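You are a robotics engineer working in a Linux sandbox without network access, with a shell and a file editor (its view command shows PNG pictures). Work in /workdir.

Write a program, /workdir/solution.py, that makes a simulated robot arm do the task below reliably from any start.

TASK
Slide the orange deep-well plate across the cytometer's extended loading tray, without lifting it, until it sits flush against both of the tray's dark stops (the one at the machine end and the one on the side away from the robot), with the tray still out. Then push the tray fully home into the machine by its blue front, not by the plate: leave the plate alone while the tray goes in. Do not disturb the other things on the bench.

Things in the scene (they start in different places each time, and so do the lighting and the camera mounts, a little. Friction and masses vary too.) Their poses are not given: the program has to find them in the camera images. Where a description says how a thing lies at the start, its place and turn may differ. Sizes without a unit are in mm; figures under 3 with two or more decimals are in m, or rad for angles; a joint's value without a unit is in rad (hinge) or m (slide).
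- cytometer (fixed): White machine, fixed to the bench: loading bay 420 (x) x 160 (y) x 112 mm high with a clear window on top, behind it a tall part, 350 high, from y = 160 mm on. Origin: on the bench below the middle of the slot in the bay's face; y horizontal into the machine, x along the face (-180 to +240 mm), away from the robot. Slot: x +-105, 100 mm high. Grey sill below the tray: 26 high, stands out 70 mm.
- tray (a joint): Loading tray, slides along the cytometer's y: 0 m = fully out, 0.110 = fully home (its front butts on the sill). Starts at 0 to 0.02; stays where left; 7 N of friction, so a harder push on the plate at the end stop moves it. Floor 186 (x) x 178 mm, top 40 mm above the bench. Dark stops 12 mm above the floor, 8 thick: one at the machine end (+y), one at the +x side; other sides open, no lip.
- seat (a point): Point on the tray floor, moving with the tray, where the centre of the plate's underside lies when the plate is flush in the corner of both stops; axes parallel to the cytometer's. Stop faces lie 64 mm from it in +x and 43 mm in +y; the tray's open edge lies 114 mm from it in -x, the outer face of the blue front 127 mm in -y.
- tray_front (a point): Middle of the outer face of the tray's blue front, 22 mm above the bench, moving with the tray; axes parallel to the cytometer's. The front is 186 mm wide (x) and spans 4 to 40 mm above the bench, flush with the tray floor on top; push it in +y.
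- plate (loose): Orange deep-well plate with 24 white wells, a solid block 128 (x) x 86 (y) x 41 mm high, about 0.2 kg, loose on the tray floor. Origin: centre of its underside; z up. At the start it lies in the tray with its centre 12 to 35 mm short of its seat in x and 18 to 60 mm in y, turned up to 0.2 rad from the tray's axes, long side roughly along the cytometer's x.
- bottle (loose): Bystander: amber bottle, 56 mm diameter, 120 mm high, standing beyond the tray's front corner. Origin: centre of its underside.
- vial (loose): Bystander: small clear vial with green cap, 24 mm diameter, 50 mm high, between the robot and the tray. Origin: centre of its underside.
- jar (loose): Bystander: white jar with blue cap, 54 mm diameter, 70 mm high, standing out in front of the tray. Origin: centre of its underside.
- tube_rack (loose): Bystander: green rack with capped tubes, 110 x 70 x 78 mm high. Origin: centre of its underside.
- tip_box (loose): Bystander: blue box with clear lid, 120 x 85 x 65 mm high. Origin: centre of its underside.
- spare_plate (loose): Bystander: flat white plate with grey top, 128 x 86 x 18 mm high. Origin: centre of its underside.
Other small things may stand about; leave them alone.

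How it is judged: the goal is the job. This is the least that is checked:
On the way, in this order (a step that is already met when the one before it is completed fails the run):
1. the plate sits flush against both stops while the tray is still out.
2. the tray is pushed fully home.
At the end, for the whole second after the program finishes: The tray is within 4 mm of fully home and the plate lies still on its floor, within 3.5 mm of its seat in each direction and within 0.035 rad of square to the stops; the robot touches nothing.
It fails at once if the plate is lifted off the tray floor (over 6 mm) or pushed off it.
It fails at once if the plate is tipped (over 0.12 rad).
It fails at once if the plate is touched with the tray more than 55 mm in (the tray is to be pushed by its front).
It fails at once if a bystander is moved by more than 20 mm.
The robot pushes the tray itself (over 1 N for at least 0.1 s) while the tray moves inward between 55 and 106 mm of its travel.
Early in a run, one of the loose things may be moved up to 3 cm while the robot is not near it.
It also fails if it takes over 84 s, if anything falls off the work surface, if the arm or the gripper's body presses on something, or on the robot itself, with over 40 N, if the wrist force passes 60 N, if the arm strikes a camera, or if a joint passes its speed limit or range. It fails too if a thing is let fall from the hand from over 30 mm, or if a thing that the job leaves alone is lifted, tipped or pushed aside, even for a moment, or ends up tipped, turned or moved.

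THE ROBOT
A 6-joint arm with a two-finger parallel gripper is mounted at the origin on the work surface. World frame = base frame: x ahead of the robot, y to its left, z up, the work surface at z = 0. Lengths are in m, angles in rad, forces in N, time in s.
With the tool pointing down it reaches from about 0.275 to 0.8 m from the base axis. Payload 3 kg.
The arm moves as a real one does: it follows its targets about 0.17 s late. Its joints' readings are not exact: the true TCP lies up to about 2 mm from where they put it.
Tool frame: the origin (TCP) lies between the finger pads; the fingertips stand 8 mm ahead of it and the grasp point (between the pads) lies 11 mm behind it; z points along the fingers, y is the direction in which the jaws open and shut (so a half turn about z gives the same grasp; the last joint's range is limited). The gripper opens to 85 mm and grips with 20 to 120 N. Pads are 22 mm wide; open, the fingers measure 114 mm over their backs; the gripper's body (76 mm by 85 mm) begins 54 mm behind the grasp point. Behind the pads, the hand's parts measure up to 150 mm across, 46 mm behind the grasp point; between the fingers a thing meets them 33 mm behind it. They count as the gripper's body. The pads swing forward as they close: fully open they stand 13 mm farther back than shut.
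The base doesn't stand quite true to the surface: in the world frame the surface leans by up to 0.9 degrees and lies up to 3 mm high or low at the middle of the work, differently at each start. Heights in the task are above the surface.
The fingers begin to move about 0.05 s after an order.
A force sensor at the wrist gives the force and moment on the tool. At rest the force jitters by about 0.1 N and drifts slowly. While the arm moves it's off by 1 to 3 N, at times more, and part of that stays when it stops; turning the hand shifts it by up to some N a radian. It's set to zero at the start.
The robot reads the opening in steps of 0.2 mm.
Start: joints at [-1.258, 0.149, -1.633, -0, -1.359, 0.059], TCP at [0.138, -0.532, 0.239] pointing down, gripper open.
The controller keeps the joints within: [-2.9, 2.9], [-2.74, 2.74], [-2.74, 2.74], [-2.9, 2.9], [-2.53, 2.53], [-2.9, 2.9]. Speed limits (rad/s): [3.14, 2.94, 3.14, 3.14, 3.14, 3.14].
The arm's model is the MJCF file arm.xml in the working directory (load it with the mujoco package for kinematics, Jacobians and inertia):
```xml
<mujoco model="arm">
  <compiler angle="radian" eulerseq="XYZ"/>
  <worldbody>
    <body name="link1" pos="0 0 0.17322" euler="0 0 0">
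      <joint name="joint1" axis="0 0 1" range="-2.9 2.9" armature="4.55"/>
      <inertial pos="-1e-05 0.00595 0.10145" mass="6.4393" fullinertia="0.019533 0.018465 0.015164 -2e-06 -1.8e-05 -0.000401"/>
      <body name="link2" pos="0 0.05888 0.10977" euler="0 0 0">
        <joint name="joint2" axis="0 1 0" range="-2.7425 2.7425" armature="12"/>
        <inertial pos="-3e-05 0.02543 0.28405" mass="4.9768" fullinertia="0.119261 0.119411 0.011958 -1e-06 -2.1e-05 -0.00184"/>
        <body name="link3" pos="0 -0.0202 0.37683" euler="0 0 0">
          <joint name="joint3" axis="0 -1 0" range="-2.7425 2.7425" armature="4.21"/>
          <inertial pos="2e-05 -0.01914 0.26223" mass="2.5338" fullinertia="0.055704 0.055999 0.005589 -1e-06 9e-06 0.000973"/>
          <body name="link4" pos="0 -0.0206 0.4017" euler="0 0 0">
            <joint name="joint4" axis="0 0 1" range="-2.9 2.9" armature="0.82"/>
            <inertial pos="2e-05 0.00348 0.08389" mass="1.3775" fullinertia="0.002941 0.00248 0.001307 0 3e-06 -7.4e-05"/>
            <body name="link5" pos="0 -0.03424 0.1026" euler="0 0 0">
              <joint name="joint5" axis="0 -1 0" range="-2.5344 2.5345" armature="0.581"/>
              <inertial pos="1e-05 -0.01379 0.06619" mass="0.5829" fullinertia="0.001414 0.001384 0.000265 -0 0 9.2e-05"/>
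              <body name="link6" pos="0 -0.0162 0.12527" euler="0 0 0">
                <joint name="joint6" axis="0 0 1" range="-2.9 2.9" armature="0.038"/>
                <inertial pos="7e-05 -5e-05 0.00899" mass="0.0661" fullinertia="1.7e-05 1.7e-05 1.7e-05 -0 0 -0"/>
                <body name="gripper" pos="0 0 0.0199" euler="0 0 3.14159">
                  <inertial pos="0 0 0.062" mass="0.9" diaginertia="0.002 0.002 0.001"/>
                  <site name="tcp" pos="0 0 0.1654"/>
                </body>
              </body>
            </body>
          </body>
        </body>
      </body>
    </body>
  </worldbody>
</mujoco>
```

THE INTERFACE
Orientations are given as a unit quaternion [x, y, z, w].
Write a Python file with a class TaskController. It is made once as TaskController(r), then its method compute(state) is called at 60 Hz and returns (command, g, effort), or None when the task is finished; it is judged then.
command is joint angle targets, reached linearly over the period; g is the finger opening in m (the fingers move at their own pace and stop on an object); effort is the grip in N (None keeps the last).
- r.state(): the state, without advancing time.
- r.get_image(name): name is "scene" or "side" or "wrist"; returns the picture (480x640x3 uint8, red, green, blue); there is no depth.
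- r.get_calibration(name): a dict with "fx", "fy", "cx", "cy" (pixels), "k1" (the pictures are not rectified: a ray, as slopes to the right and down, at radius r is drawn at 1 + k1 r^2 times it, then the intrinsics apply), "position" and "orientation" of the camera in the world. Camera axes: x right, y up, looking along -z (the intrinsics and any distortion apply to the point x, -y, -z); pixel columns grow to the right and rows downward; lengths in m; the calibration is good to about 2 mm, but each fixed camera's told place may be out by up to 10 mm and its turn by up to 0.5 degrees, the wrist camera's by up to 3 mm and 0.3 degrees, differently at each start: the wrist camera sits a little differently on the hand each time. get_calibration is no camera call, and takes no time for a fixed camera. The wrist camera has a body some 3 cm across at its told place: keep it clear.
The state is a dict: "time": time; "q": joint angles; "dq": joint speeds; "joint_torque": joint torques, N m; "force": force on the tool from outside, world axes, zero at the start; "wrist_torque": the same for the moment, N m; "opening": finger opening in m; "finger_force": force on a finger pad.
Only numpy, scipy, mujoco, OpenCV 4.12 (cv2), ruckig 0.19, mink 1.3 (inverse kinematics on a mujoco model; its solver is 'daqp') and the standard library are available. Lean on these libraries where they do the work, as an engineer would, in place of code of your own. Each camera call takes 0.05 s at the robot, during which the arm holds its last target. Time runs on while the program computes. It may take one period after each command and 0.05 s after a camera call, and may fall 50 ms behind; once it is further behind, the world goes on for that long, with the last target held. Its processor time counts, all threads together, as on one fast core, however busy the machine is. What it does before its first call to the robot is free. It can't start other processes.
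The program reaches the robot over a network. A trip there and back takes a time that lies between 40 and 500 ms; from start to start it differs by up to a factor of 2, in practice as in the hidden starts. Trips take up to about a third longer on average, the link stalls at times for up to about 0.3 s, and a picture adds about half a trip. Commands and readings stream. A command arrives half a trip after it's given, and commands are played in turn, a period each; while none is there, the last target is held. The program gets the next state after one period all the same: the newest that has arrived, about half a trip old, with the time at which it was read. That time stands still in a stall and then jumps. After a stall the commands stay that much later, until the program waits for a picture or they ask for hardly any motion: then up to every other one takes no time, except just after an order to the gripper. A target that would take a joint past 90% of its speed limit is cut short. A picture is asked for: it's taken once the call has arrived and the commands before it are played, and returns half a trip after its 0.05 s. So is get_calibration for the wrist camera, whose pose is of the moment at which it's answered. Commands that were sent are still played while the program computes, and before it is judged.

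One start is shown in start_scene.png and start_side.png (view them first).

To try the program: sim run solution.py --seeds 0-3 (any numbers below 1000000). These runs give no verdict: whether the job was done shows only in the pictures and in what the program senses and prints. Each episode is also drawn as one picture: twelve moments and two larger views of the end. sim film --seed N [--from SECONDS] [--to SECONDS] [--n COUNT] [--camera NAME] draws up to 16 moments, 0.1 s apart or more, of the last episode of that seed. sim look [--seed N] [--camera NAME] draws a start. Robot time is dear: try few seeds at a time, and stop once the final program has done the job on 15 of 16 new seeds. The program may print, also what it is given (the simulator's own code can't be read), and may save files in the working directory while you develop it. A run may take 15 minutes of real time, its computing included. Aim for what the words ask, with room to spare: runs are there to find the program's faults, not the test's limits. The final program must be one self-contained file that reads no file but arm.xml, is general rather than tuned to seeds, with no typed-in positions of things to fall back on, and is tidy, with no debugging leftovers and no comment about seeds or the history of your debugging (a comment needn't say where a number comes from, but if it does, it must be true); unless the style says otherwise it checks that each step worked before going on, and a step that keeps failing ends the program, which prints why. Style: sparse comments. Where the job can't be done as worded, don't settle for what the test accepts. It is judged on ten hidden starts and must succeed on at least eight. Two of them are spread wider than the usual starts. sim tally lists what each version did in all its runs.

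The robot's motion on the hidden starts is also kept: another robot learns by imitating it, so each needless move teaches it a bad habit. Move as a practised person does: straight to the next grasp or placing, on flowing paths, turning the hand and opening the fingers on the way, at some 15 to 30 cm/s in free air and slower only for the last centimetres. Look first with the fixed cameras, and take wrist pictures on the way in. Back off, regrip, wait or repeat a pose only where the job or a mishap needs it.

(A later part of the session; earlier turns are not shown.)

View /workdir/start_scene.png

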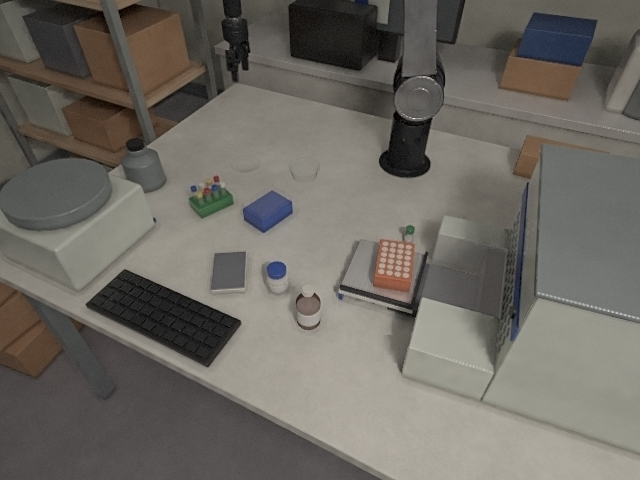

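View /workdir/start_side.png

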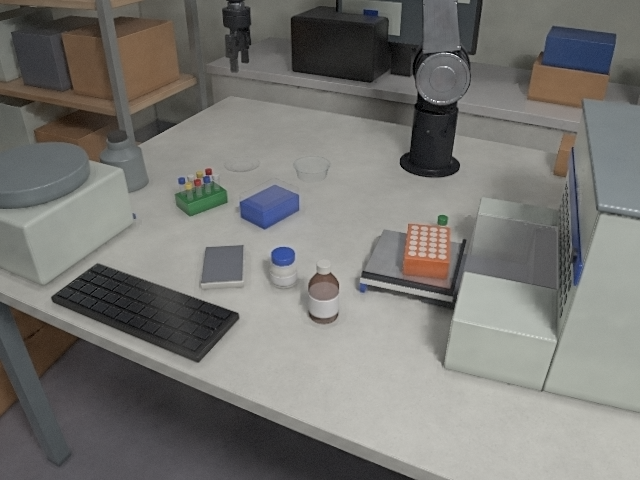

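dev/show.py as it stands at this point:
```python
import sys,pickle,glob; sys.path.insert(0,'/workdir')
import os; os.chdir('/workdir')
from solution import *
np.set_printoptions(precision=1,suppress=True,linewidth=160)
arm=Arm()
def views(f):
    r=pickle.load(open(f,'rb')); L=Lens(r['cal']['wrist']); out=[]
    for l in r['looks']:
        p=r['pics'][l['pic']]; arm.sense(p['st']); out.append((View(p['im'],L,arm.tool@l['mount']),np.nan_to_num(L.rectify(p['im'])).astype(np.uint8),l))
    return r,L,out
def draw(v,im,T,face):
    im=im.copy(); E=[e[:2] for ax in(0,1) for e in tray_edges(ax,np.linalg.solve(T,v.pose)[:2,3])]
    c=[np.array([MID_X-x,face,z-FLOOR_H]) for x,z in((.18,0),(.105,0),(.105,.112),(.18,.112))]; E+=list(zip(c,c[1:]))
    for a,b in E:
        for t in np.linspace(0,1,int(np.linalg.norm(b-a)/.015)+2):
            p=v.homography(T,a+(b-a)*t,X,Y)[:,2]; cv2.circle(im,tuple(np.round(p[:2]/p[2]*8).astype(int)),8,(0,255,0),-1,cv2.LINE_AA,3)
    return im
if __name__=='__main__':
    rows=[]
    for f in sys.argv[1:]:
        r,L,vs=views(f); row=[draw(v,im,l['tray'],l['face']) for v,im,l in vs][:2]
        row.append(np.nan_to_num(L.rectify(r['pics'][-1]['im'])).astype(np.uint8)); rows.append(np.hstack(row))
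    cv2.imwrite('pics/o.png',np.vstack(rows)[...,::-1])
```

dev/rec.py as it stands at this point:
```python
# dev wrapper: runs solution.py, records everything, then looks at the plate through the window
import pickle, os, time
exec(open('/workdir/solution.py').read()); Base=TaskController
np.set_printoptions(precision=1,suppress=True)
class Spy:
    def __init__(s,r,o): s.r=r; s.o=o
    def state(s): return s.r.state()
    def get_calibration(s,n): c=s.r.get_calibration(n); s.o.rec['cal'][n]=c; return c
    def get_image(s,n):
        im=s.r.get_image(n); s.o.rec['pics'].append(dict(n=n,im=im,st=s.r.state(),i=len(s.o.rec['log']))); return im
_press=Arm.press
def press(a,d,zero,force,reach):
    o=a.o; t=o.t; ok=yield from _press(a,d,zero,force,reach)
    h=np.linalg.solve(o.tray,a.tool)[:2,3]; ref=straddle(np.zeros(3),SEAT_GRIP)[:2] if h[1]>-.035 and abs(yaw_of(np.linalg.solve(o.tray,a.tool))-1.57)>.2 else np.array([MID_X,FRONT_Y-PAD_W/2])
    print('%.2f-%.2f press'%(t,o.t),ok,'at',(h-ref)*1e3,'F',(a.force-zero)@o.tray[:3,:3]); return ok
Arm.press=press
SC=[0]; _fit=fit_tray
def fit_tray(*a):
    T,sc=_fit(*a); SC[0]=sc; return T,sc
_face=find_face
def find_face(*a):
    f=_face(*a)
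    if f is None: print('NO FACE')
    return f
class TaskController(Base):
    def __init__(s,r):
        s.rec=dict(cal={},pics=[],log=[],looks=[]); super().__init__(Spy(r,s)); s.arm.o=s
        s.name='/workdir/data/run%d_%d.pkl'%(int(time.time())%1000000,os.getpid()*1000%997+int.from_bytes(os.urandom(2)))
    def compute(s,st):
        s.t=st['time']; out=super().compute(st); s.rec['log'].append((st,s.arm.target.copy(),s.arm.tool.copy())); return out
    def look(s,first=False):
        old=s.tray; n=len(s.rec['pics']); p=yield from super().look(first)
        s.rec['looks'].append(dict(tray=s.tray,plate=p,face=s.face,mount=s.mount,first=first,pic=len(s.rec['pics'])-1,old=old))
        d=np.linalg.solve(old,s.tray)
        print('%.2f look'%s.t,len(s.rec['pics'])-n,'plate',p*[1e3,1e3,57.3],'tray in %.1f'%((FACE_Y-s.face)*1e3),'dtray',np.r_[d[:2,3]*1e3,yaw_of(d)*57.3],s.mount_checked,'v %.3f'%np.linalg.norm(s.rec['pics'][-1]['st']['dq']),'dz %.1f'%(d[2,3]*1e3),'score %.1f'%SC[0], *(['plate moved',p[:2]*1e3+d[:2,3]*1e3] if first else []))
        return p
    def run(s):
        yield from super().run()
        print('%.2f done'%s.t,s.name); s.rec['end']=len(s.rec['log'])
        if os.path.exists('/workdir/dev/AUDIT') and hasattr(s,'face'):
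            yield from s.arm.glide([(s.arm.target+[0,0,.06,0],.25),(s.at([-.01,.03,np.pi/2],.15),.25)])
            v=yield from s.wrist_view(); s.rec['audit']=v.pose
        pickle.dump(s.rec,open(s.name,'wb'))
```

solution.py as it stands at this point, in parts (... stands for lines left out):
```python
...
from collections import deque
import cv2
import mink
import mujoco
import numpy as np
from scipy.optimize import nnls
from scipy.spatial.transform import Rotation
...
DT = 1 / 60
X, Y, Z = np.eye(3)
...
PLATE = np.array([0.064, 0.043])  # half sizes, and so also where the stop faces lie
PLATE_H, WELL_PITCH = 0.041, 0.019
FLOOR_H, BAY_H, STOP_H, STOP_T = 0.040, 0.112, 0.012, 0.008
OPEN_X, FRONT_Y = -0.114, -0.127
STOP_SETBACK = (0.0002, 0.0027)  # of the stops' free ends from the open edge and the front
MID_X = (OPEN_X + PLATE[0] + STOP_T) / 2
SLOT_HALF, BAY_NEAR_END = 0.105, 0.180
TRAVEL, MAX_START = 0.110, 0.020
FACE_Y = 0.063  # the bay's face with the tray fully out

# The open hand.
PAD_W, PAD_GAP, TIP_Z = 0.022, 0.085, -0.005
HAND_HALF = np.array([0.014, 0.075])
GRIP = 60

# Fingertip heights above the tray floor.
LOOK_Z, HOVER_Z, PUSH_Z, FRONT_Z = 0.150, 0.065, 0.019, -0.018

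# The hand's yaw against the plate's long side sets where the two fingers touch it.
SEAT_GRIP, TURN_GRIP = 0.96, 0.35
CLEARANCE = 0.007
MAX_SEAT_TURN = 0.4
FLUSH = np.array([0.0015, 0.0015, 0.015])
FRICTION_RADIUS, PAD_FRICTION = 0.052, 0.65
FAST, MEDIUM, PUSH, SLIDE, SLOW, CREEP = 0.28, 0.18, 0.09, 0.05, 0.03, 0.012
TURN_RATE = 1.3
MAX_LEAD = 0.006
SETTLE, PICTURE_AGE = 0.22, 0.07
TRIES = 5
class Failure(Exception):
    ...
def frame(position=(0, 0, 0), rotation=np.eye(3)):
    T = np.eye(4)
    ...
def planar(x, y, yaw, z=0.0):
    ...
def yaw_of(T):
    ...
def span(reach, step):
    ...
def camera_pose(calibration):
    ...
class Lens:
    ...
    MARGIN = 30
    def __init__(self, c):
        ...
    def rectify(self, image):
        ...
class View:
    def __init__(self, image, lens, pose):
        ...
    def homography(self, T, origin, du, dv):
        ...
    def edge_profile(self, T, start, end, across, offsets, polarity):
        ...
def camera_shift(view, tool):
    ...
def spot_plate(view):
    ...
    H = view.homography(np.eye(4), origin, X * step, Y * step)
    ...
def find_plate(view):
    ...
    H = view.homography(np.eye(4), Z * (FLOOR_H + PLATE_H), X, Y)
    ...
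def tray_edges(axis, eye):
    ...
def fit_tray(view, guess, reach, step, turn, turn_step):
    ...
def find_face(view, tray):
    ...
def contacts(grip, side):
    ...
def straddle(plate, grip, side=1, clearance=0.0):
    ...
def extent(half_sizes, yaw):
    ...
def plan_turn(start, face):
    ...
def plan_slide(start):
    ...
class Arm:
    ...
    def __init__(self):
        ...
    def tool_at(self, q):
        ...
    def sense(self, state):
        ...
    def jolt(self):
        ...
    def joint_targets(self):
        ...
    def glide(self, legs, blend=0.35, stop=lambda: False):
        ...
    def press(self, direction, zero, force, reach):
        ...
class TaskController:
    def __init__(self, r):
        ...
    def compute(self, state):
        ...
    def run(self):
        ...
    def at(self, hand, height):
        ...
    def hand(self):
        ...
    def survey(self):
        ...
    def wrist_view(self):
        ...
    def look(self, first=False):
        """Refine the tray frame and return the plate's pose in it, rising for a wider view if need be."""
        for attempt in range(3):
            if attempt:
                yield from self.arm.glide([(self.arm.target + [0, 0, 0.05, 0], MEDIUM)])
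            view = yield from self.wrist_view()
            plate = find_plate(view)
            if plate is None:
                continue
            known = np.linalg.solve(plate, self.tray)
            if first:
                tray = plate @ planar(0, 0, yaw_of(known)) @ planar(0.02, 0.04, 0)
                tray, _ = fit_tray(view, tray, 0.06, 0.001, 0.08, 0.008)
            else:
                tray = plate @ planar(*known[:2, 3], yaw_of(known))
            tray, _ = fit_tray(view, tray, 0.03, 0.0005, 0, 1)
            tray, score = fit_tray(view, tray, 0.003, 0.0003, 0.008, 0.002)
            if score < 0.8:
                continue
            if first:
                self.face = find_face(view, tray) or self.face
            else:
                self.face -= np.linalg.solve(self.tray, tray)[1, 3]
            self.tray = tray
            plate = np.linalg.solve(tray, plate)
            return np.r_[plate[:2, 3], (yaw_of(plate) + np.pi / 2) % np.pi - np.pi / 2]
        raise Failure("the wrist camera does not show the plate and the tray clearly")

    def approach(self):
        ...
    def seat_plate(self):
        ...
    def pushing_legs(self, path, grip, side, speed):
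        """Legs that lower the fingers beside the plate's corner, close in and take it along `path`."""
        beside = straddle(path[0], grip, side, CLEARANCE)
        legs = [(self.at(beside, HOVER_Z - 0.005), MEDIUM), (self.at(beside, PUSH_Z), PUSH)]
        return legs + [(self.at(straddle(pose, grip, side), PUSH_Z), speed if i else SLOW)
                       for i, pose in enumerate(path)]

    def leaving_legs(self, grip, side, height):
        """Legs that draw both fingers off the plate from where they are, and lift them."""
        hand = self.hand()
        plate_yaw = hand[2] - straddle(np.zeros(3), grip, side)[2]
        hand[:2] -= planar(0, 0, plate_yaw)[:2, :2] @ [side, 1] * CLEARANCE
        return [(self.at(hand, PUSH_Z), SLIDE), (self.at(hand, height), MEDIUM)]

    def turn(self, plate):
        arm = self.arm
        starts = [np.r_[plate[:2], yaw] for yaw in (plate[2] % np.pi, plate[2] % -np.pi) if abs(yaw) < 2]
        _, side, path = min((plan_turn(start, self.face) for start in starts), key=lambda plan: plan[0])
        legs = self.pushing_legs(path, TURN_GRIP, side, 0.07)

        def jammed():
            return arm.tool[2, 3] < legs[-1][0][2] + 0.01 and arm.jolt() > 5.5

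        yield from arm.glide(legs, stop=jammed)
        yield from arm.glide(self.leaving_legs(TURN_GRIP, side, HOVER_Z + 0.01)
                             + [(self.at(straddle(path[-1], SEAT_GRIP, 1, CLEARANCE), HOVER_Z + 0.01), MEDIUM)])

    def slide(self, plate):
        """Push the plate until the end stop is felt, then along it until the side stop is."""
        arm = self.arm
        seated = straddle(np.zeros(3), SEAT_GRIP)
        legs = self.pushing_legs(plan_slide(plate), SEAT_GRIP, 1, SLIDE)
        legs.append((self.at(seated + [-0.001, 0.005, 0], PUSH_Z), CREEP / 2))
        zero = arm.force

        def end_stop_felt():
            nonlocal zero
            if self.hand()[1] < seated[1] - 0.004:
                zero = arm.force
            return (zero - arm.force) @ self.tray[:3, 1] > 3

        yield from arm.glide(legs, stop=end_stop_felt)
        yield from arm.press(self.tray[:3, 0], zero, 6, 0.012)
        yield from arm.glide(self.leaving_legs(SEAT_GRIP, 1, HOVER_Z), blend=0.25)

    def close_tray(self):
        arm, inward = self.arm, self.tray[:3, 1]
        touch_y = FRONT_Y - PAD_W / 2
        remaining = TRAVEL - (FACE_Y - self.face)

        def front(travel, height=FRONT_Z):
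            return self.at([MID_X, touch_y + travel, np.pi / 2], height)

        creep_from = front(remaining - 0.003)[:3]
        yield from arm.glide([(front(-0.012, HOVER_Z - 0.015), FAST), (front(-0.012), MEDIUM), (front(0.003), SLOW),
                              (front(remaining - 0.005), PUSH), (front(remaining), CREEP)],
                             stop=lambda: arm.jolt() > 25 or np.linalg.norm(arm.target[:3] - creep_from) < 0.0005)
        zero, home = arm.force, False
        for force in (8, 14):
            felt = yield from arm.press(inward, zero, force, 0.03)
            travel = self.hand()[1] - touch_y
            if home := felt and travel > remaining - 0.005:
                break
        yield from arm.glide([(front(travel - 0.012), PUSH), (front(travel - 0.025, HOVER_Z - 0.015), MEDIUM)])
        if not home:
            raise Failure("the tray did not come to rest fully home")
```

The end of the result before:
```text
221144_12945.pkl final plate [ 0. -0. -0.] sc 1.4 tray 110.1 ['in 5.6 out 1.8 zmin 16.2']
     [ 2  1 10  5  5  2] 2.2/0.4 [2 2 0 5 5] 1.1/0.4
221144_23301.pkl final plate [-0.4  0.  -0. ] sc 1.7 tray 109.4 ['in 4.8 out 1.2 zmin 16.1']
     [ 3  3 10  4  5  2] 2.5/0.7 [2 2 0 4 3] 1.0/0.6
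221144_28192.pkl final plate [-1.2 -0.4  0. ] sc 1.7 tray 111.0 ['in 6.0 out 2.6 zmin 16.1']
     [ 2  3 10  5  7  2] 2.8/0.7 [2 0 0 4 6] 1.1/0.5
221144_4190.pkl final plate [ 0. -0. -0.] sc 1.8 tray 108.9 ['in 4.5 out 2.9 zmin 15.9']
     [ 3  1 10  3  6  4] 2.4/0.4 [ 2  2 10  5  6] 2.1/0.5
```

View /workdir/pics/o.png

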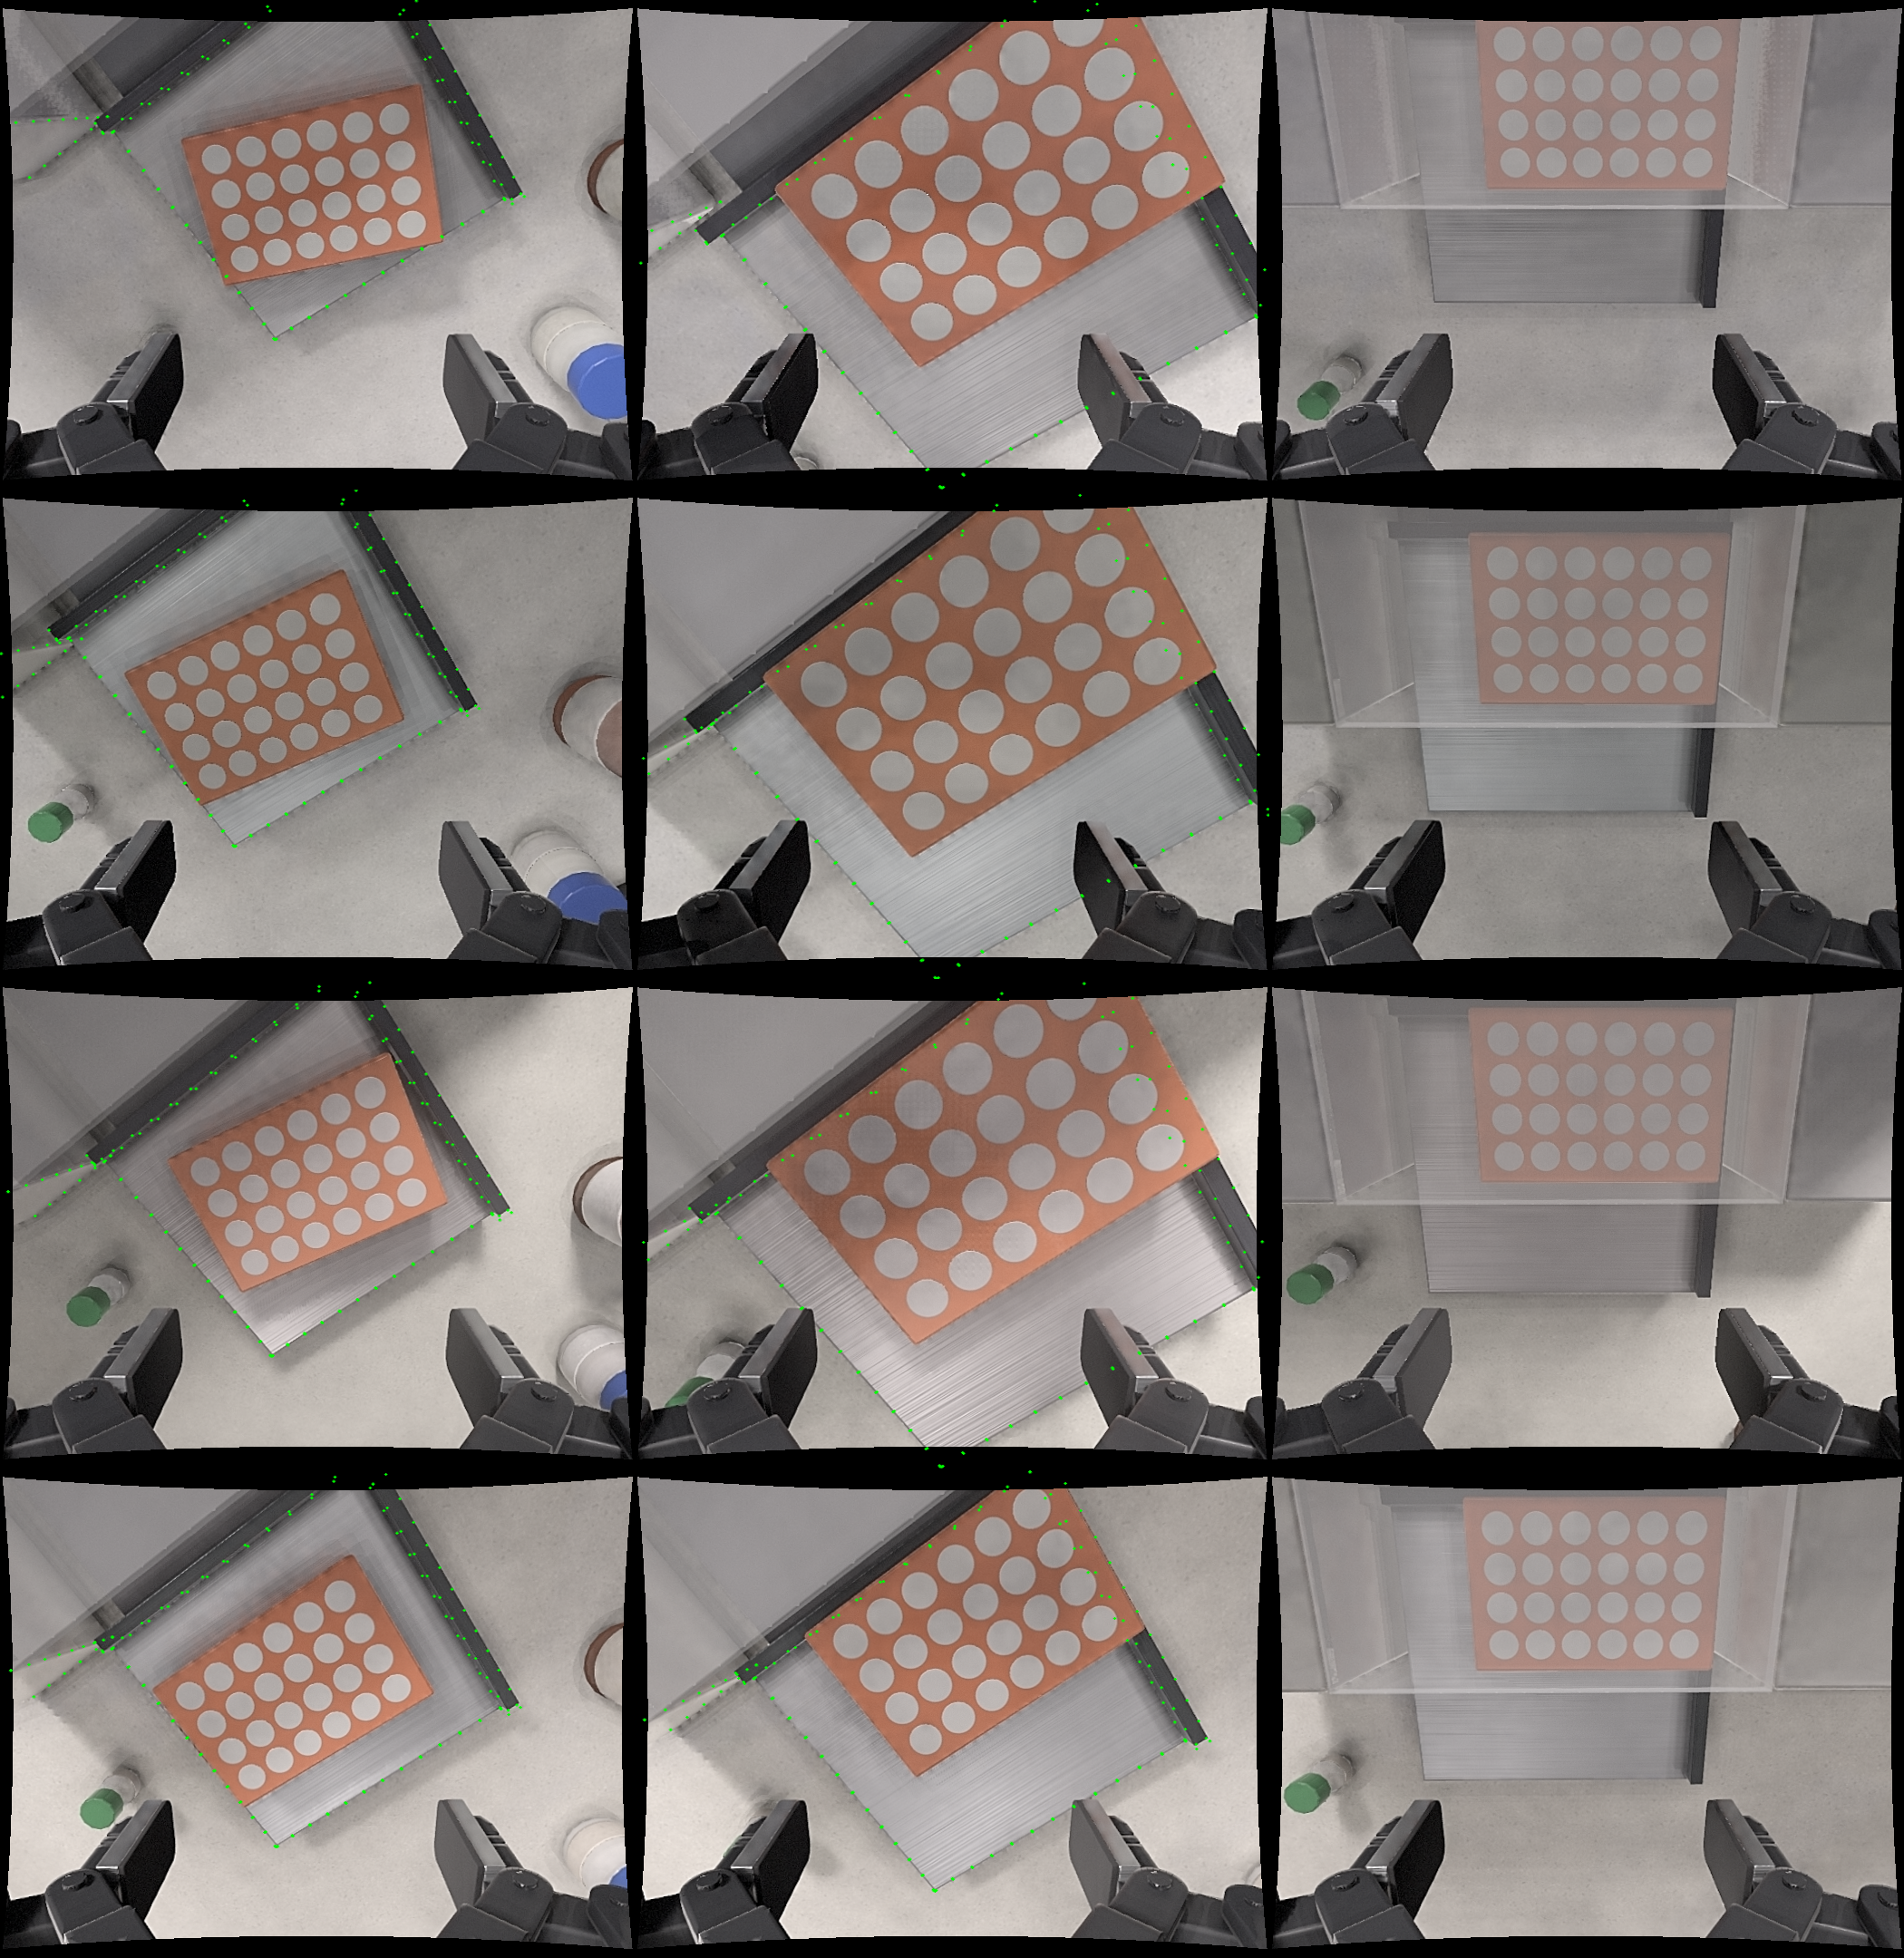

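```bash
cd /workdir; python - <<'E'
s=open('solution.py').read()
def rep(a,b):
    global s
    assert a in s,a
    s=s.replace(a,b)
rep("LOOK_Z, HOVER_Z, PUSH_Z, FRONT_Z = 0.150, 0.065, 0.019, -0.018","LOOK_Z, CHECK_Z, HOVER_Z, PUSH_Z, FRONT_Z = 0.150, 0.082, 0.060, 0.019, -0.018")
rep("(self.at(beside, HOVER_Z - 0.005), MEDIUM)","(self.at(beside, HOVER_Z), MEDIUM)")
rep("def leaving_legs(self, grip, side, height):","def leaving_legs(self, grip, side):")
rep("""[:2, :2] @ [side, 1] * CLEARANCE
        return [(self.at(hand, PUSH_Z), SLIDE), (self.at(hand, height), MEDIUM)]""","""[:2, :2] @ [0.004 * side, 0.010]
        return [(self.at(hand, PUSH_Z), SLIDE), (self.at(hand, CHECK_Z), MEDIUM)]""")
rep("""self.leaving_legs(TURN_GRIP, side, HOVER_Z + 0.01)
                             + [(self.at(straddle(path[-1], SEAT_GRIP, 1, CLEARANCE), HOVER_Z + 0.01), MEDIUM)])""","""self.leaving_legs(TURN_GRIP, side)
                             + [(self.at(straddle(path[-1], SEAT_GRIP, 1, CLEARANCE), CHECK_Z), MEDIUM)])""")
rep("self.leaving_legs(SEAT_GRIP, 1, HOVER_Z), blend=0.25","self.leaving_legs(SEAT_GRIP, 1), blend=0.25")
rep("(front(-0.012, HOVER_Z - 0.015), FAST)","(front(-0.012, HOVER_Z), FAST)")
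rep("(front(travel - 0.025, HOVER_Z - 0.015), MEDIUM)","(front(travel - 0.025, HOVER_Z), MEDIUM)")
rep("score < 0.8","score < 0.7")
open('solution.py','w').write(s)
r=open('dev/rec.py').read()
r=r.replace("class TaskController(Base):","""_plan=plan_turn
def plan_turn(*a):
    o=_plan(*a); print('   plan cost %.1f'%(o[0]*1e3),o[1],o[2][-1]*[1e3,1e3,57.3]); return o
class TaskController(Base):""")
open('dev/rec.py','w').write(r)
E
for s in 181 82 40 62; do sim run dev/rec.py --seeds $s-$s; done; python dev/audit.py 4 v
```

```text
seed 181: ran (22.81 s)
  peaks (forces smoothed over 0.04 s; joint_speed as a share of its limit): {'wrist_N': 22.54, 'joint_speed': 0.5}
  printed:
    4.00 look 1 plate [-54.9 -46.2 -86.3] tray in 15.0 dtray [24.6 32.  -1.4] True v 0.029 dz 0.7 score 1.4 plate moved [-30.3 -14.3]
       plan cost 122.7 1.0 [-12.2 -19.7   5.7]
       plan cost 13.2 -1.0 [-26.9 -20.7  -5.7]
    10.54 look 1 plate [-27.9 -21.7 -10.8] tray in 16.5 dtray [-1.   1.5 -0.5] True v 0.028 dz -0.3 score 1.1
    13.28-13.86 press True at [0.6 2.2] F [-6.5 -6.3  4.1]
    14.95 look 1 plate [-0.5  0.1 -0. ] tray in 17.6 dtray [0.1 1.  0.1] True v 0.007 dz 0.3 score 1.8
    17.79-19.06 press True at [-1.8 92. ] F [-0.8 -8.   1.5]
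    20.04 done /workdir/data/run221207_24785.pkl
seed 181 drawn, picture: /workdir/pics/film_24_181.png
1 run
seed 82: ran (22.44 s)
  peaks (forces smoothed over 0.04 s; joint_speed as a share of its limit): {'wrist_N': 27.25, 'joint_speed': 0.5}
  printed:
    3.77 look 1 plate [-32.4 -30.  -89.5] tray in 7.5 dtray [13.9 37.2  1.9] True v 0.021 dz 3.7 score 2.3 plate moved [-18.5   7.2]
       plan cost 105.4 1.0 [-32.5 -13.3   5.7]
       plan cost 77.4 -1.0 [-21.4 -13.4  -5.7]
    9.89 look 2 plate [-21.5 -17.4 -16.5] tray in 8.5 dtray [-1.1  1.   0.1] True v 0.026 dz -0.2 score 1.3
    12.53-13.31 press True at [1.1 1.9] F [-6.9 -6.3  3.4]
    14.41 look 1 plate [0.4 0.4 0.1] tray in 9.5 dtray [ 0.6  1.  -0.1] True v 0.024 dz 1.0 score 2.1
    17.32-18.74 press True at [ -3.  101.3] F [-5.8 -8.4  1.8]
    19.73 done /workdir/data/run221231_50111.pkl
seed 82 drawn, picture: /workdir/pics/film_25_82.png
1 run
seed 40: ran (21.64 s)
  peaks (forces smoothed over 0.04 s; joint_speed as a share of its limit): {'wrist_N': 25.11, 'joint_speed': 0.5}
  printed:
    3.83 look 1 plate [  2.5 -39.7 -84. ] tray in 13.0 dtray [-19.5  26.7  -0.4] True v 0.022 dz -2.2 score 2.6 plate moved [-17. -13.]
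       plan cost 15.5 1.0 [-33.3 -18.7   5.7]
       plan cost 205.9 -1.0 [-51.2 -17.5  -5.7]
    9.93 look 1 plate [-30.4 -17.5  11.5] tray in 13.0 dtray [-0.2  0.  -0. ] True v 0.044 dz -0.2 score 1.7
    12.37-13.00 press True at [0.7 2.4] F [-6.  -6.   5.1]
    14.07 look 1 plate [ 0.1  0.2 -0.1] tray in 14.5 dtray [-0.5  1.5  0. ] True v 0.008 dz 0.4 score 2.6
    16.93-17.92 press True at [-1.4 96.1] F [ 1.1 -8.4  1. ]
    18.90 done /workdir/data/run221255_42326.pkl
seed 40 drawn, picture: /workdir/pics/film_26_40.png
1 run
seed 62: ran (21.41 s)
  peaks (forces smoothed over 0.04 s; joint_speed as a share of its limit): {'wrist_N': 29.9, 'joint_speed': 0.54}
  printed:
    3.78 look 1 plate [-26.5 -41.5 -31.7] tray in 13.0 dtray [-4.6 35.4 -0.4] True v 0.018 dz -2.8 score 2.2 plate moved [-31.1  -6.1]
       plan cost 3.9 -1.0 [-26.7 -26.2  -5.7]
    9.32 look 1 plate [-28.4 -26.6  -8.8] tray in 13.2 dtray [-0.6  0.2 -0.1] True v 0.038 dz 0.0 score 1.3
    12.02-12.55 press True at [-0.4  2.6] F [-6.5 -6.8  4.7]
    13.63 look 1 plate [-0.3  0.4  0.2] tray in 14.2 dtray [-0.  1. -0.] True v 0.016 dz 0.3 score 1.9
    16.49-17.68 press True at [-3.5 96.2] F [ 1.9 -8.2  1.6]
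    18.66 done /workdir/data/run221278_54325.pkl
seed 62 drawn, picture: /workdir/pics/film_27_62.png
1 run
221207_24785.pkl final plate [-0.4 -0.   0. ] sc 1.5 tray 109.0 ['in 3.7 out 8.8 zmin 16.0', 'in 6.5 out 3.5 zmin 16.0']
     [ 1  5 10  5  4  4] 2.5/0.9 [3 2 0 2 0] 0.9/0.5
     [ 4  2 10  6  6  4] 2.7/0.5 [ 2  0 10  6  4] 2.1/0.5
221231_50111.pkl final plate [ 0.4  0.  -0. ] sc 1.4 tray 109.9 ['in 3.0 out 12.7 zmin 16.2', 'in 6.2 out 3.8 zmin 16.1']
     [ 2  4 10  7  6  4] 2.7/1.1 [4 1 0 4 1] 1.2/0.5
     [ 3  1 10  8  7  4] 3.2/0.6 [ 2  1 10  7  6] 2.1/0.7
221255_42326.pkl final plate [-0.  0. -0.] sc 2.1 tray 109.8 ['in 1.5 out 11.5 zmin 13.9', 'in 4.4 out 3.7 zmin 16.1']
     [ 1  7 10  6  6  4] 2.5/1.0 [4 0 0 6 2] 1.4/0.8
     [ 4  3 10  8  8  4] 3.6/0.6 [ 2  1 10  8  7] 2.7/0.8
221278_54325.pkl final plate [0.  0.4 0. ] sc 1.8 tray 109.8 ['in 1.2 out 3.4 zmin 15.8', 'in 6.8 out 4.3 zmin 16.2']
     [ 2  5 10  2  3  3] 2.5/0.9 [4 2 0 3 1] 1.3/0.6
     [ 4  3 10  2  3  4] 2.4/0.5 [ 2  2 10  4  5] 2.0/0.3
```

```bash
cd /workdir; python dev/show.py $(ls data/run*.pkl | tail -4 | head -3); sim film --seed 82 --from 3.8 --to 10 --n 16 --camera side
```

View /workdir/pics/o.png

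```text
picture: /workdir/pics/part_0_82.png
```

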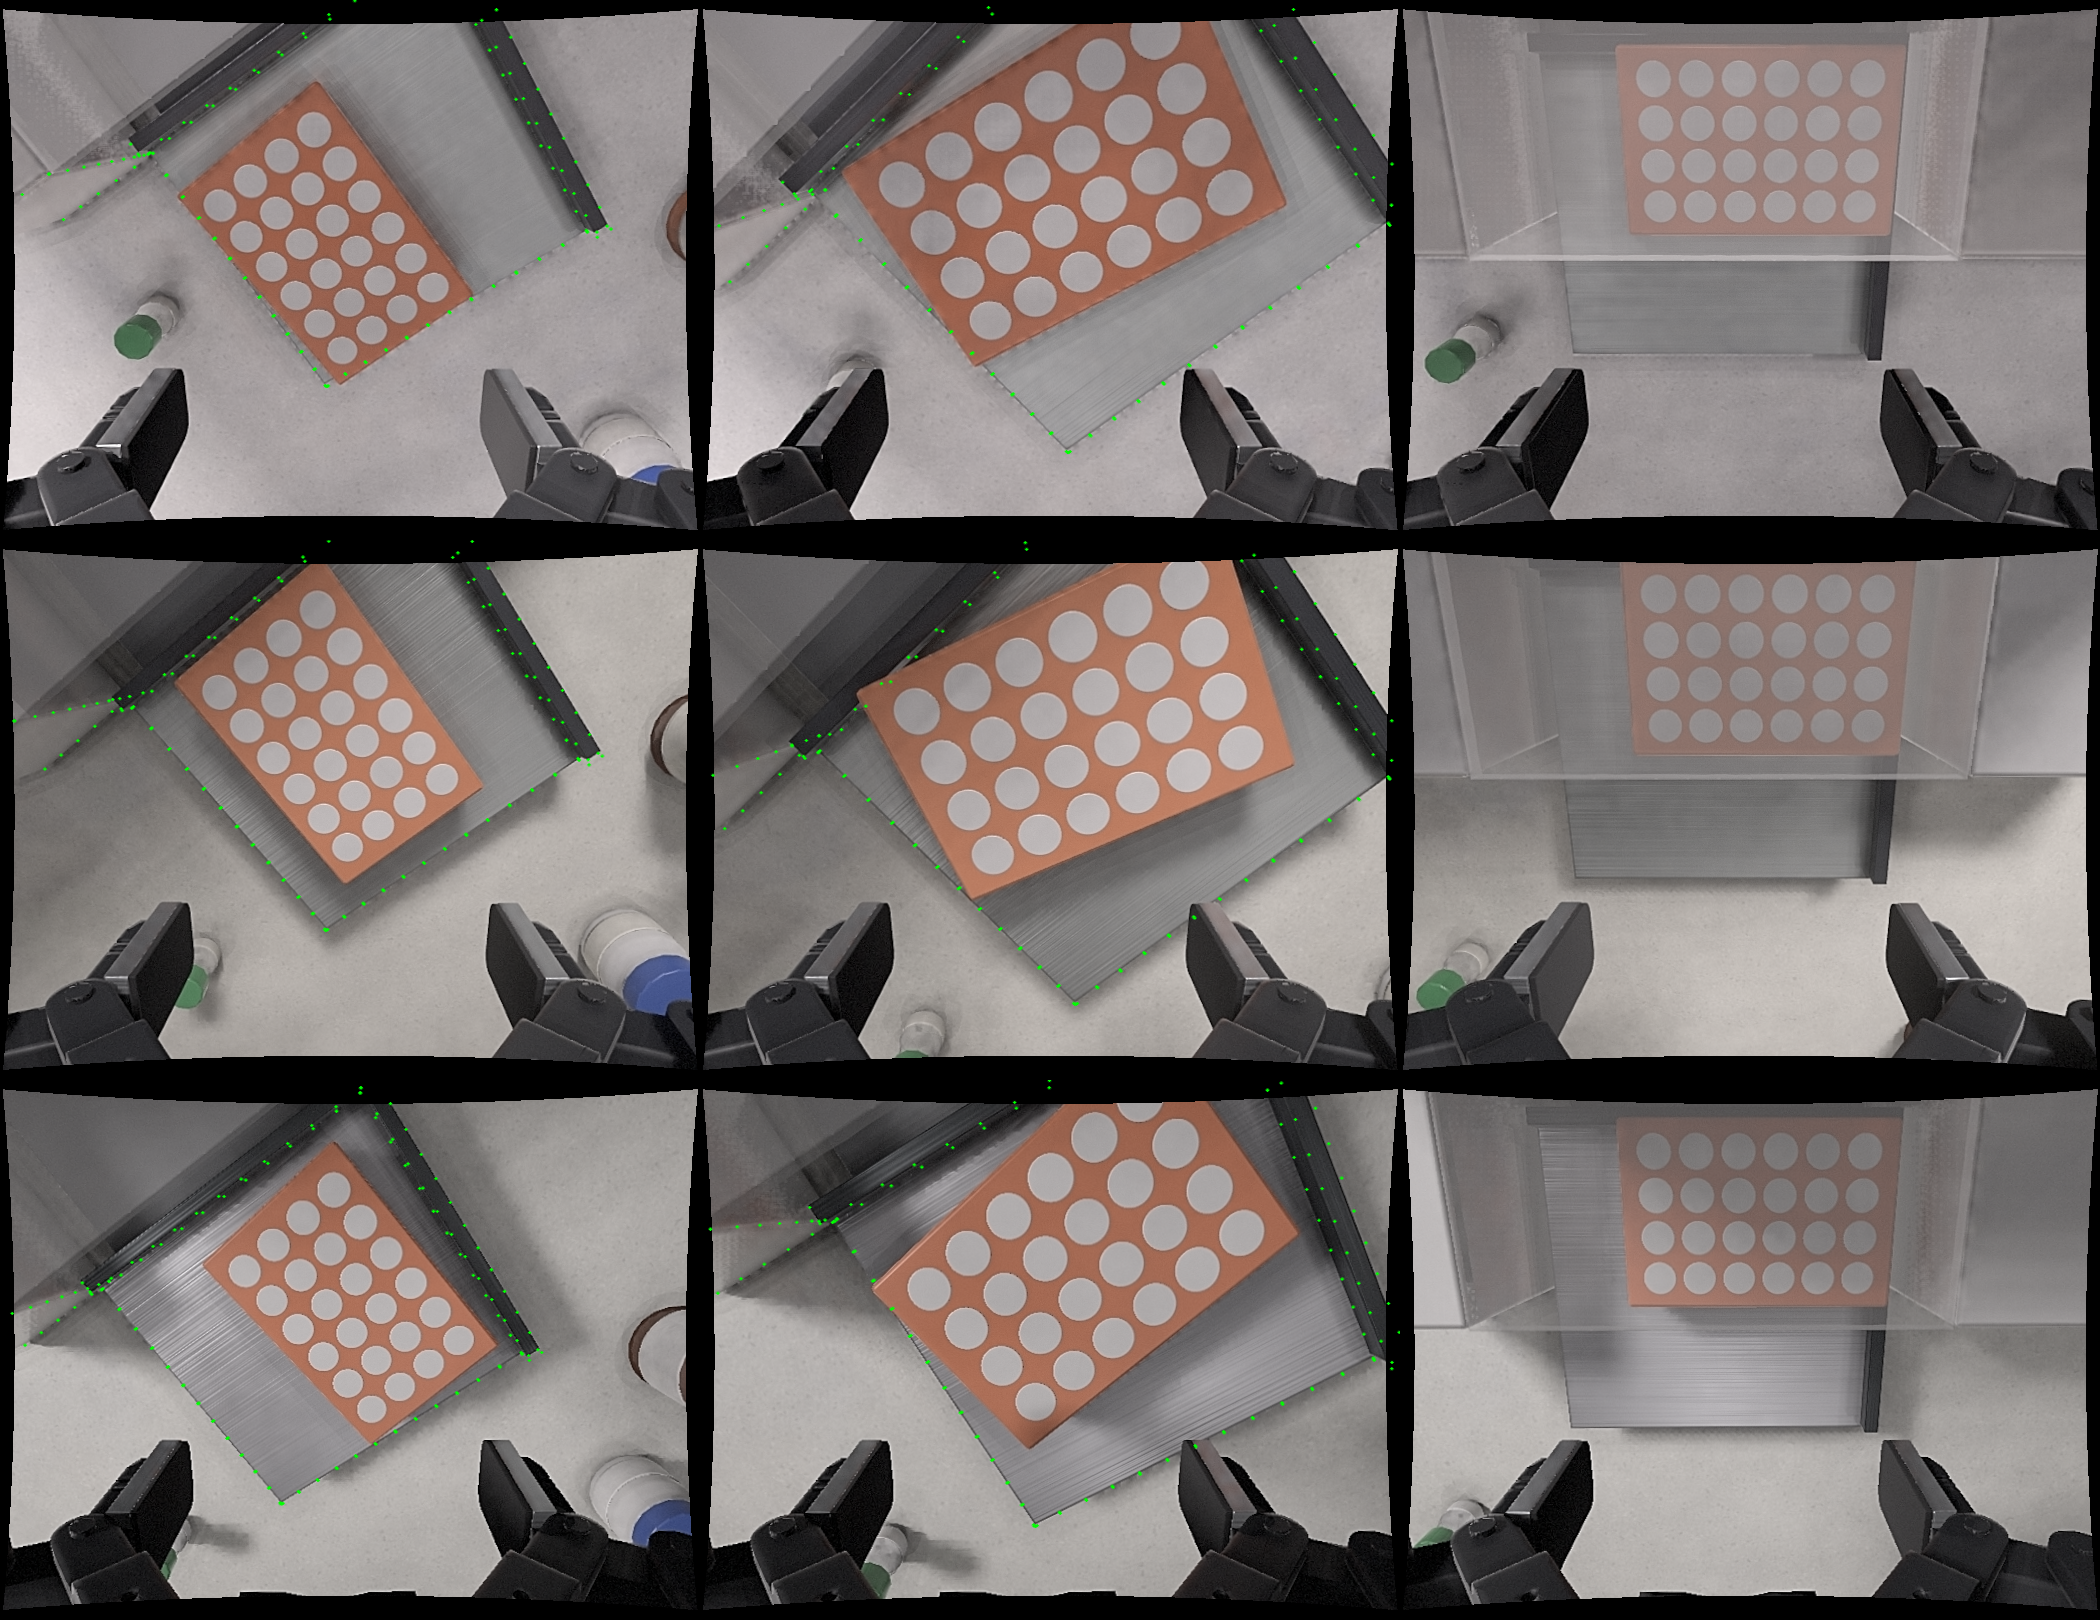

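View /workdir/pics/part_0_82.png

```bash
cd /workdir; cat > dev/t13.py <<'E'
from show import *
f=sorted(glob.glob('data/run*.pkl'))[-2]; r,L,vs=views(f); T=r['looks'][0]['tray']; Ti=np.linalg.inv(T)
i0=r['pics'][1]['i']
for i,(st,tg,tool) in enumerate(r['log'][:i0+330]):
    if i>i0 and i%6==0: print(i,'%.2f'%st['time'],(Ti@[*tg[:3],1])[:3]*1e3,'%.1f'%np.degrees(tg[3]-yaw_of(T)),(Ti@tool)[:3,3]*1e3,'%.1f'%np.degrees(yaw_of(Ti@tool)),'tilt',np.degrees(tool[:2,2]),st['force']@T[:3,:3])
E
python dev/t13.py
```

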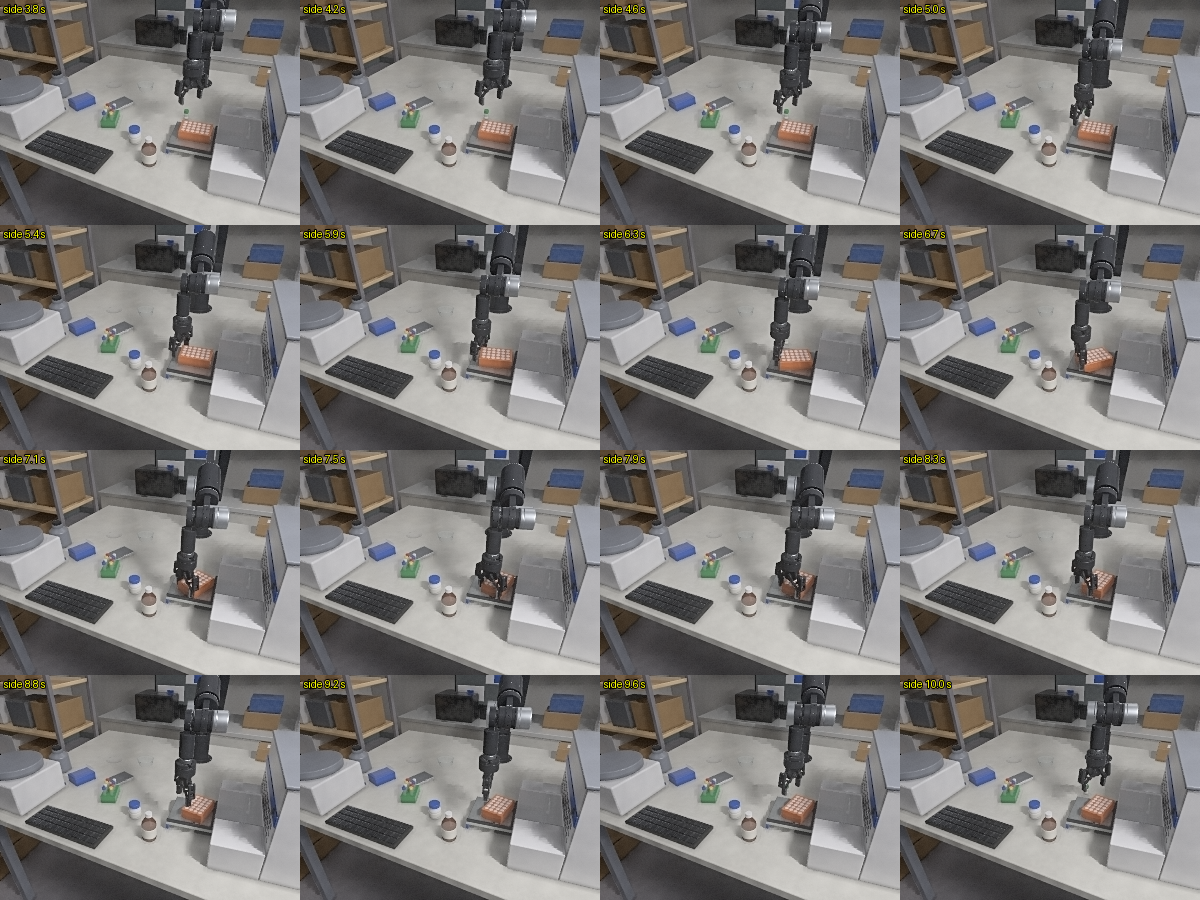

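```text
222 4.12 [-17.3 -56.1 146.3] 55.4 [-17.6 -56.6 147. ] 55.3 tilt [0.1 0. ] [-0.  -0.6 -0.3]
228 4.20 [-16.4 -57.2 144.2] 56.8 [-17.5 -56.4 146.8] 55.3 tilt [0.1 0. ] [ 0.1 -0.7 -0.4]
234 4.32 [-13.  -61.2 136.7] 61.8 [-17.4 -56.3 146.5] 55.4 tilt [0. 0.] [-0.2 -0.9  0. ]
240 4.41 [ -8.2 -67.  125.9] 69.0 [-17.4 -56.3 145.6] 56.3 tilt [-0. -0.] [ 0.5 -0.8  0.6]
246 4.50 [ -3.2 -72.9 114.6] 76.5 [-17.7 -56.4 142.5] 59.3 tilt [-0.3 -0.1] [-0.4 -0.6  0.8]
252 4.61 [  1.8 -78.9 103.4] 83.9 [-13.8 -58.  134.9] 65.4 tilt [-0.2 -0. ] [ 0.2 -1.1  0.8]
258 4.71 [  6.7 -84.9  92.2] 91.4 [ -8.6 -62.6 125.3] 72.2 tilt [-0.1 -0. ] [-0.2 -0.5  1. ]
264 4.81 [ 11.7 -90.8  81. ] 98.8 [ -3.3 -68.2 114.6] 79.4 tilt [-0.1 -0. ] [ 0.3 -0.1 -0.4]
270 4.91 [ 16.7 -96.8  69.8] 106.2 [  1.7 -74.1 103.4] 86.7 tilt [-0.1 -0. ] [ 0.1 -1.1 -0.6]
276 5.01 [  21.  -101.9   58.9] 112.7 [  6.3 -80.2  91.7] 94.1 tilt [-0.1 -0. ] [ 0.3 -0.5  0.2]
282 5.12 [  23.  -104.4   49. ] 115.7 [ 10.8 -86.9  78.5] 102.1 tilt [-0.3 -0. ] [ 0.4 -0.7 -0.6]
288 5.22 [  23.3 -104.7   39.9] 116.1 [ 14.4 -92.7  66.3] 108.8 tilt [-0.4 -0.1] [-0.  -0.7  0.7]
294 5.31 [  23.3 -104.7   30.9] 116.1 [ 17.2 -96.5  56.4] 113.1 tilt [-0.4 -0.1] [ 0.2 -1.1  0.1]
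300 5.40 [  23.2 -104.6   22.1] 116.1 [ 19.9 -98.   48.5] 115.2 tilt [-0.3 -0.1] [-0.1 -1.  -0.2]
306 5.52 [  22.5 -104.    15.9] 116.1 [ 24.1 -98.7  40.3] 116.2 tilt [0.1 0. ] [ 1.  -0.7 -0.4]
312 5.61 [  20.7 -102.5   14.1] 116.1 [  24.8 -100.4   32.1] 116.3 tilt [0.2 0. ] [ 0.5 -1.1  0.3]
318 5.70 [  18.3 -100.7   14. ] 116.1 [  23.7 -102.    23.4] 116.2 tilt [0.1 0. ] [-0.6 -0.9 -0.2]
324 5.82 [ 15.2 -99.5  14. ] 115.3 [  21.7 -102.8   16.4] 116.2 tilt [-0. -0.] [ 0.2 -0.5 -0.3]
330 5.92 [   9.9 -100.1   14. ] 112.7 [  19.8 -103.3   13.5] 116.1 tilt [-0.1 -0. ] [ 0.4 -0.8  0.1]
336 6.01 [   3.3 -101.7   14. ] 108.9 [  17.  -104.1   10.3] 115.5 tilt [-0.4 -0.1] [ 0.3 -0.4  0.1]
342 6.11 [  -3.6 -102.8   14. ] 104.9 [  13.  -104.7    9. ] 113.9 tilt [-0.4 -0.1] [ 0.6 -0.4  0.2]
348 6.21 [ -10.6 -103.5   14. ] 100.9 [   7.6 -105.1    9.6] 111.1 tilt [-0.4 -0.1] [ 0.2 -0.1 -0.7]
354 6.32 [ -17.6 -103.6   14. ] 96.9 [   0.7 -106.2    9.9] 107.2 tilt [-0.4 -0.1] [ 1.  -0.2 -0.3]
360 6.41 [ -24.5 -103.1   14. ] 92.9 [  -5.6 -107.1    9.9] 103.7 tilt [-0.4 -0.1] [ 1.2 -0.4 -0.2]
366 6.52 [ -31.4 -102.1   14. ] 88.9 [ -13.1 -107.6   10. ] 99.4 tilt [-0.4 -0.1] [ 0.7 -1.3  0.1]
372 6.61 [ -38.2 -100.5   14. ] 84.8 [ -19.4 -107.5   10.1] 95.8 tilt [-0.4 -0.1] [-0.1 -0.5  0.4]
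378 6.72 [-44.9 -98.4  14. ] 80.7 [ -26.9 -106.8   10.2] 91.4 tilt [-0.4 -0.1] [ 0.4 -1.7  0.4]
384 6.81 [-51.3 -95.6  14. ] 76.6 [ -33.2 -105.8   10.2] 87.7 tilt [-0.4 -0.1] [ 0.5 -1.6  0.1]
390 6.92 [-57.5 -92.4  14. ] 72.4 [ -40.5 -103.9   10.3] 83.3 tilt [-0.4 -0.1] [ 0.3 -1.1 -0.1]
396 7.02 [-63.3 -88.6  14. ] 68.2 [ -47.  -101.6   10.4] 79.2 tilt [-0.4 -0.1] [ 0.6 -1.3  0. ]
402 7.12 [-68.8 -84.3  14. ] 64.0 [-53.4 -98.7  10.4] 75.0 tilt [-0.4 -0.1] [ 0.3 -1.  -0.3]
408 7.21 [-73.9 -79.5  14. ] 59.7 [-58.9 -95.6  10.5] 71.2 tilt [-0.4 -0.1] [-0.5 -1.8  0.1]
414 7.31 [-78.5 -74.2  14. ] 55.4 [-64.6 -91.7  10.5] 67.0 tilt [-0.3 -0.1] [-0.1 -0.6  0.3]
420 7.42 [-82.5 -68.5  14. ] 51.1 [-70.4 -86.9  10.6] 62.4 tilt [-0.3 -0.1] [-0.2 -0.4  0.2]
426 7.52 [-86.  -62.5  14. ] 46.7 [-75.3 -82.   10.6] 58.1 tilt [-0.3 -0.1] [ 0.2 -1.1 -0.4]
432 7.60 [-88.8 -56.1  14. ] 42.3 [-79.  -77.5  10.7] 54.5 tilt [-0.3 -0.1] [ 0.3 -0.8 -0.7]
438 7.72 [-90.7 -49.4  14. ] 37.8 [-83.5 -70.8  10.7] 49.5 tilt [-0.3 -0.1] [ 0.1 -0.6 -0.1]
444 7.82 [-91.8 -42.5  14. ] 33.2 [-86.7 -64.7  10.8] 45.1 tilt [-0.3 -0.1] [-0.2 -0.5 -0.7]
450 7.92 [-92.1 -36.1  14. ] 28.8 [-89.2 -58.3  10.8] 40.6 tilt [-0.3 -0.1] [ 0.3 -0.7 -0. ]
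456 8.01 [-92.1 -32.3  14. ] 26.3 [-91.4 -52.4  10.9] 36.4 tilt [-0.3 -0.1] [ 0.5 -0.6 -0.2]
462 8.11 [-92.1 -31.5  14. ] 25.8 [-93.7 -46.4  10.9] 32.0 tilt [-0.3 -0.1] [-0.3 -1.2 -0.1]
468 8.21 [-92.1 -31.6  14. ] 25.8 [-94.2 -41.   12. ] 28.6 tilt [-0.2 -0.1] [-0.3 -0.8 -0.1]
474 8.30 [-92.3 -32.8  14. ] 26.0 [-93.8 -37.8  12.5] 26.8 tilt [-0.1 -0. ] [-0.2 -1.  -0. ]
480 8.41 [-93.1 -36.5  14. ] 26.7 [-93.1 -35.6  12.8] 25.9 tilt [-0. -0.] [-0.6 -0.7 -0.7]
486 8.51 [-94.1 -41.3  14. ] 27.6 [-92.3 -34.4  13.3] 25.9 tilt [0.1 0. ] [-0.3 -0.8 -0.7]
492 8.62 [-95.1 -46.2  14. ] 28.5 [-92.3 -34.4  13.4] 26.3 tilt [0.1 0. ] [-0.7 -0.9 -0.3]
498 8.71 [-96.  -50.7  15.5] 29.3 [-92.6 -34.7  13.2] 27.3 tilt [0. 0.] [ 0.1 -0.1 -0.5]
504 8.81 [-96.5 -53.2  24.2] 29.8 [-94.8 -38.9  12.3] 28.2 tilt [-0.1 -0. ] [-0.1 -0.1 -0. ]
510 8.91 [-96.6 -53.7  40.5] 29.8 [-96.5 -45.   13.2] 28.9 tilt [-0.2 -0.1] [-0.4 -0.8 -0.3]
516 9.01 [-96.5 -53.7  58.3] 29.9 [-95.8 -49.3  18.3] 29.4 tilt [0.1 0. ] [ 0.1 -0.5 -0.7]
522 9.11 [-95.1 -53.9  71.8] 31.8 [-97.7 -52.8  28.7] 29.7 tilt [-0.1 -0. ] [ 0.2 -0.5 -0.6]
528 9.20 [-90.8 -54.6  76.7] 37.2 [-100.1  -54.8   40.8] 29.8 tilt [-0.4 -0.1] [-1.2 -0.7 -0.1]
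534 9.32 [-85.  -55.5  77. ] 44.5 [-97.6 -54.4  60.7] 31.0 tilt [-0.2 -0. ] [-0.5 -0.4  0.5]
540 9.41 [-79.1 -56.4  77. ] 51.9 [-94.  -54.1  71.7] 34.1 tilt [0.1 0. ] [-0.9 -0.7  0.7]
546 9.50 [-74.3 -57.1  77. ] 58.0 [-89.7 -54.6  77.8] 39.2 tilt [0.2 0.1] [ 0.  -1.5 -0.2]
```

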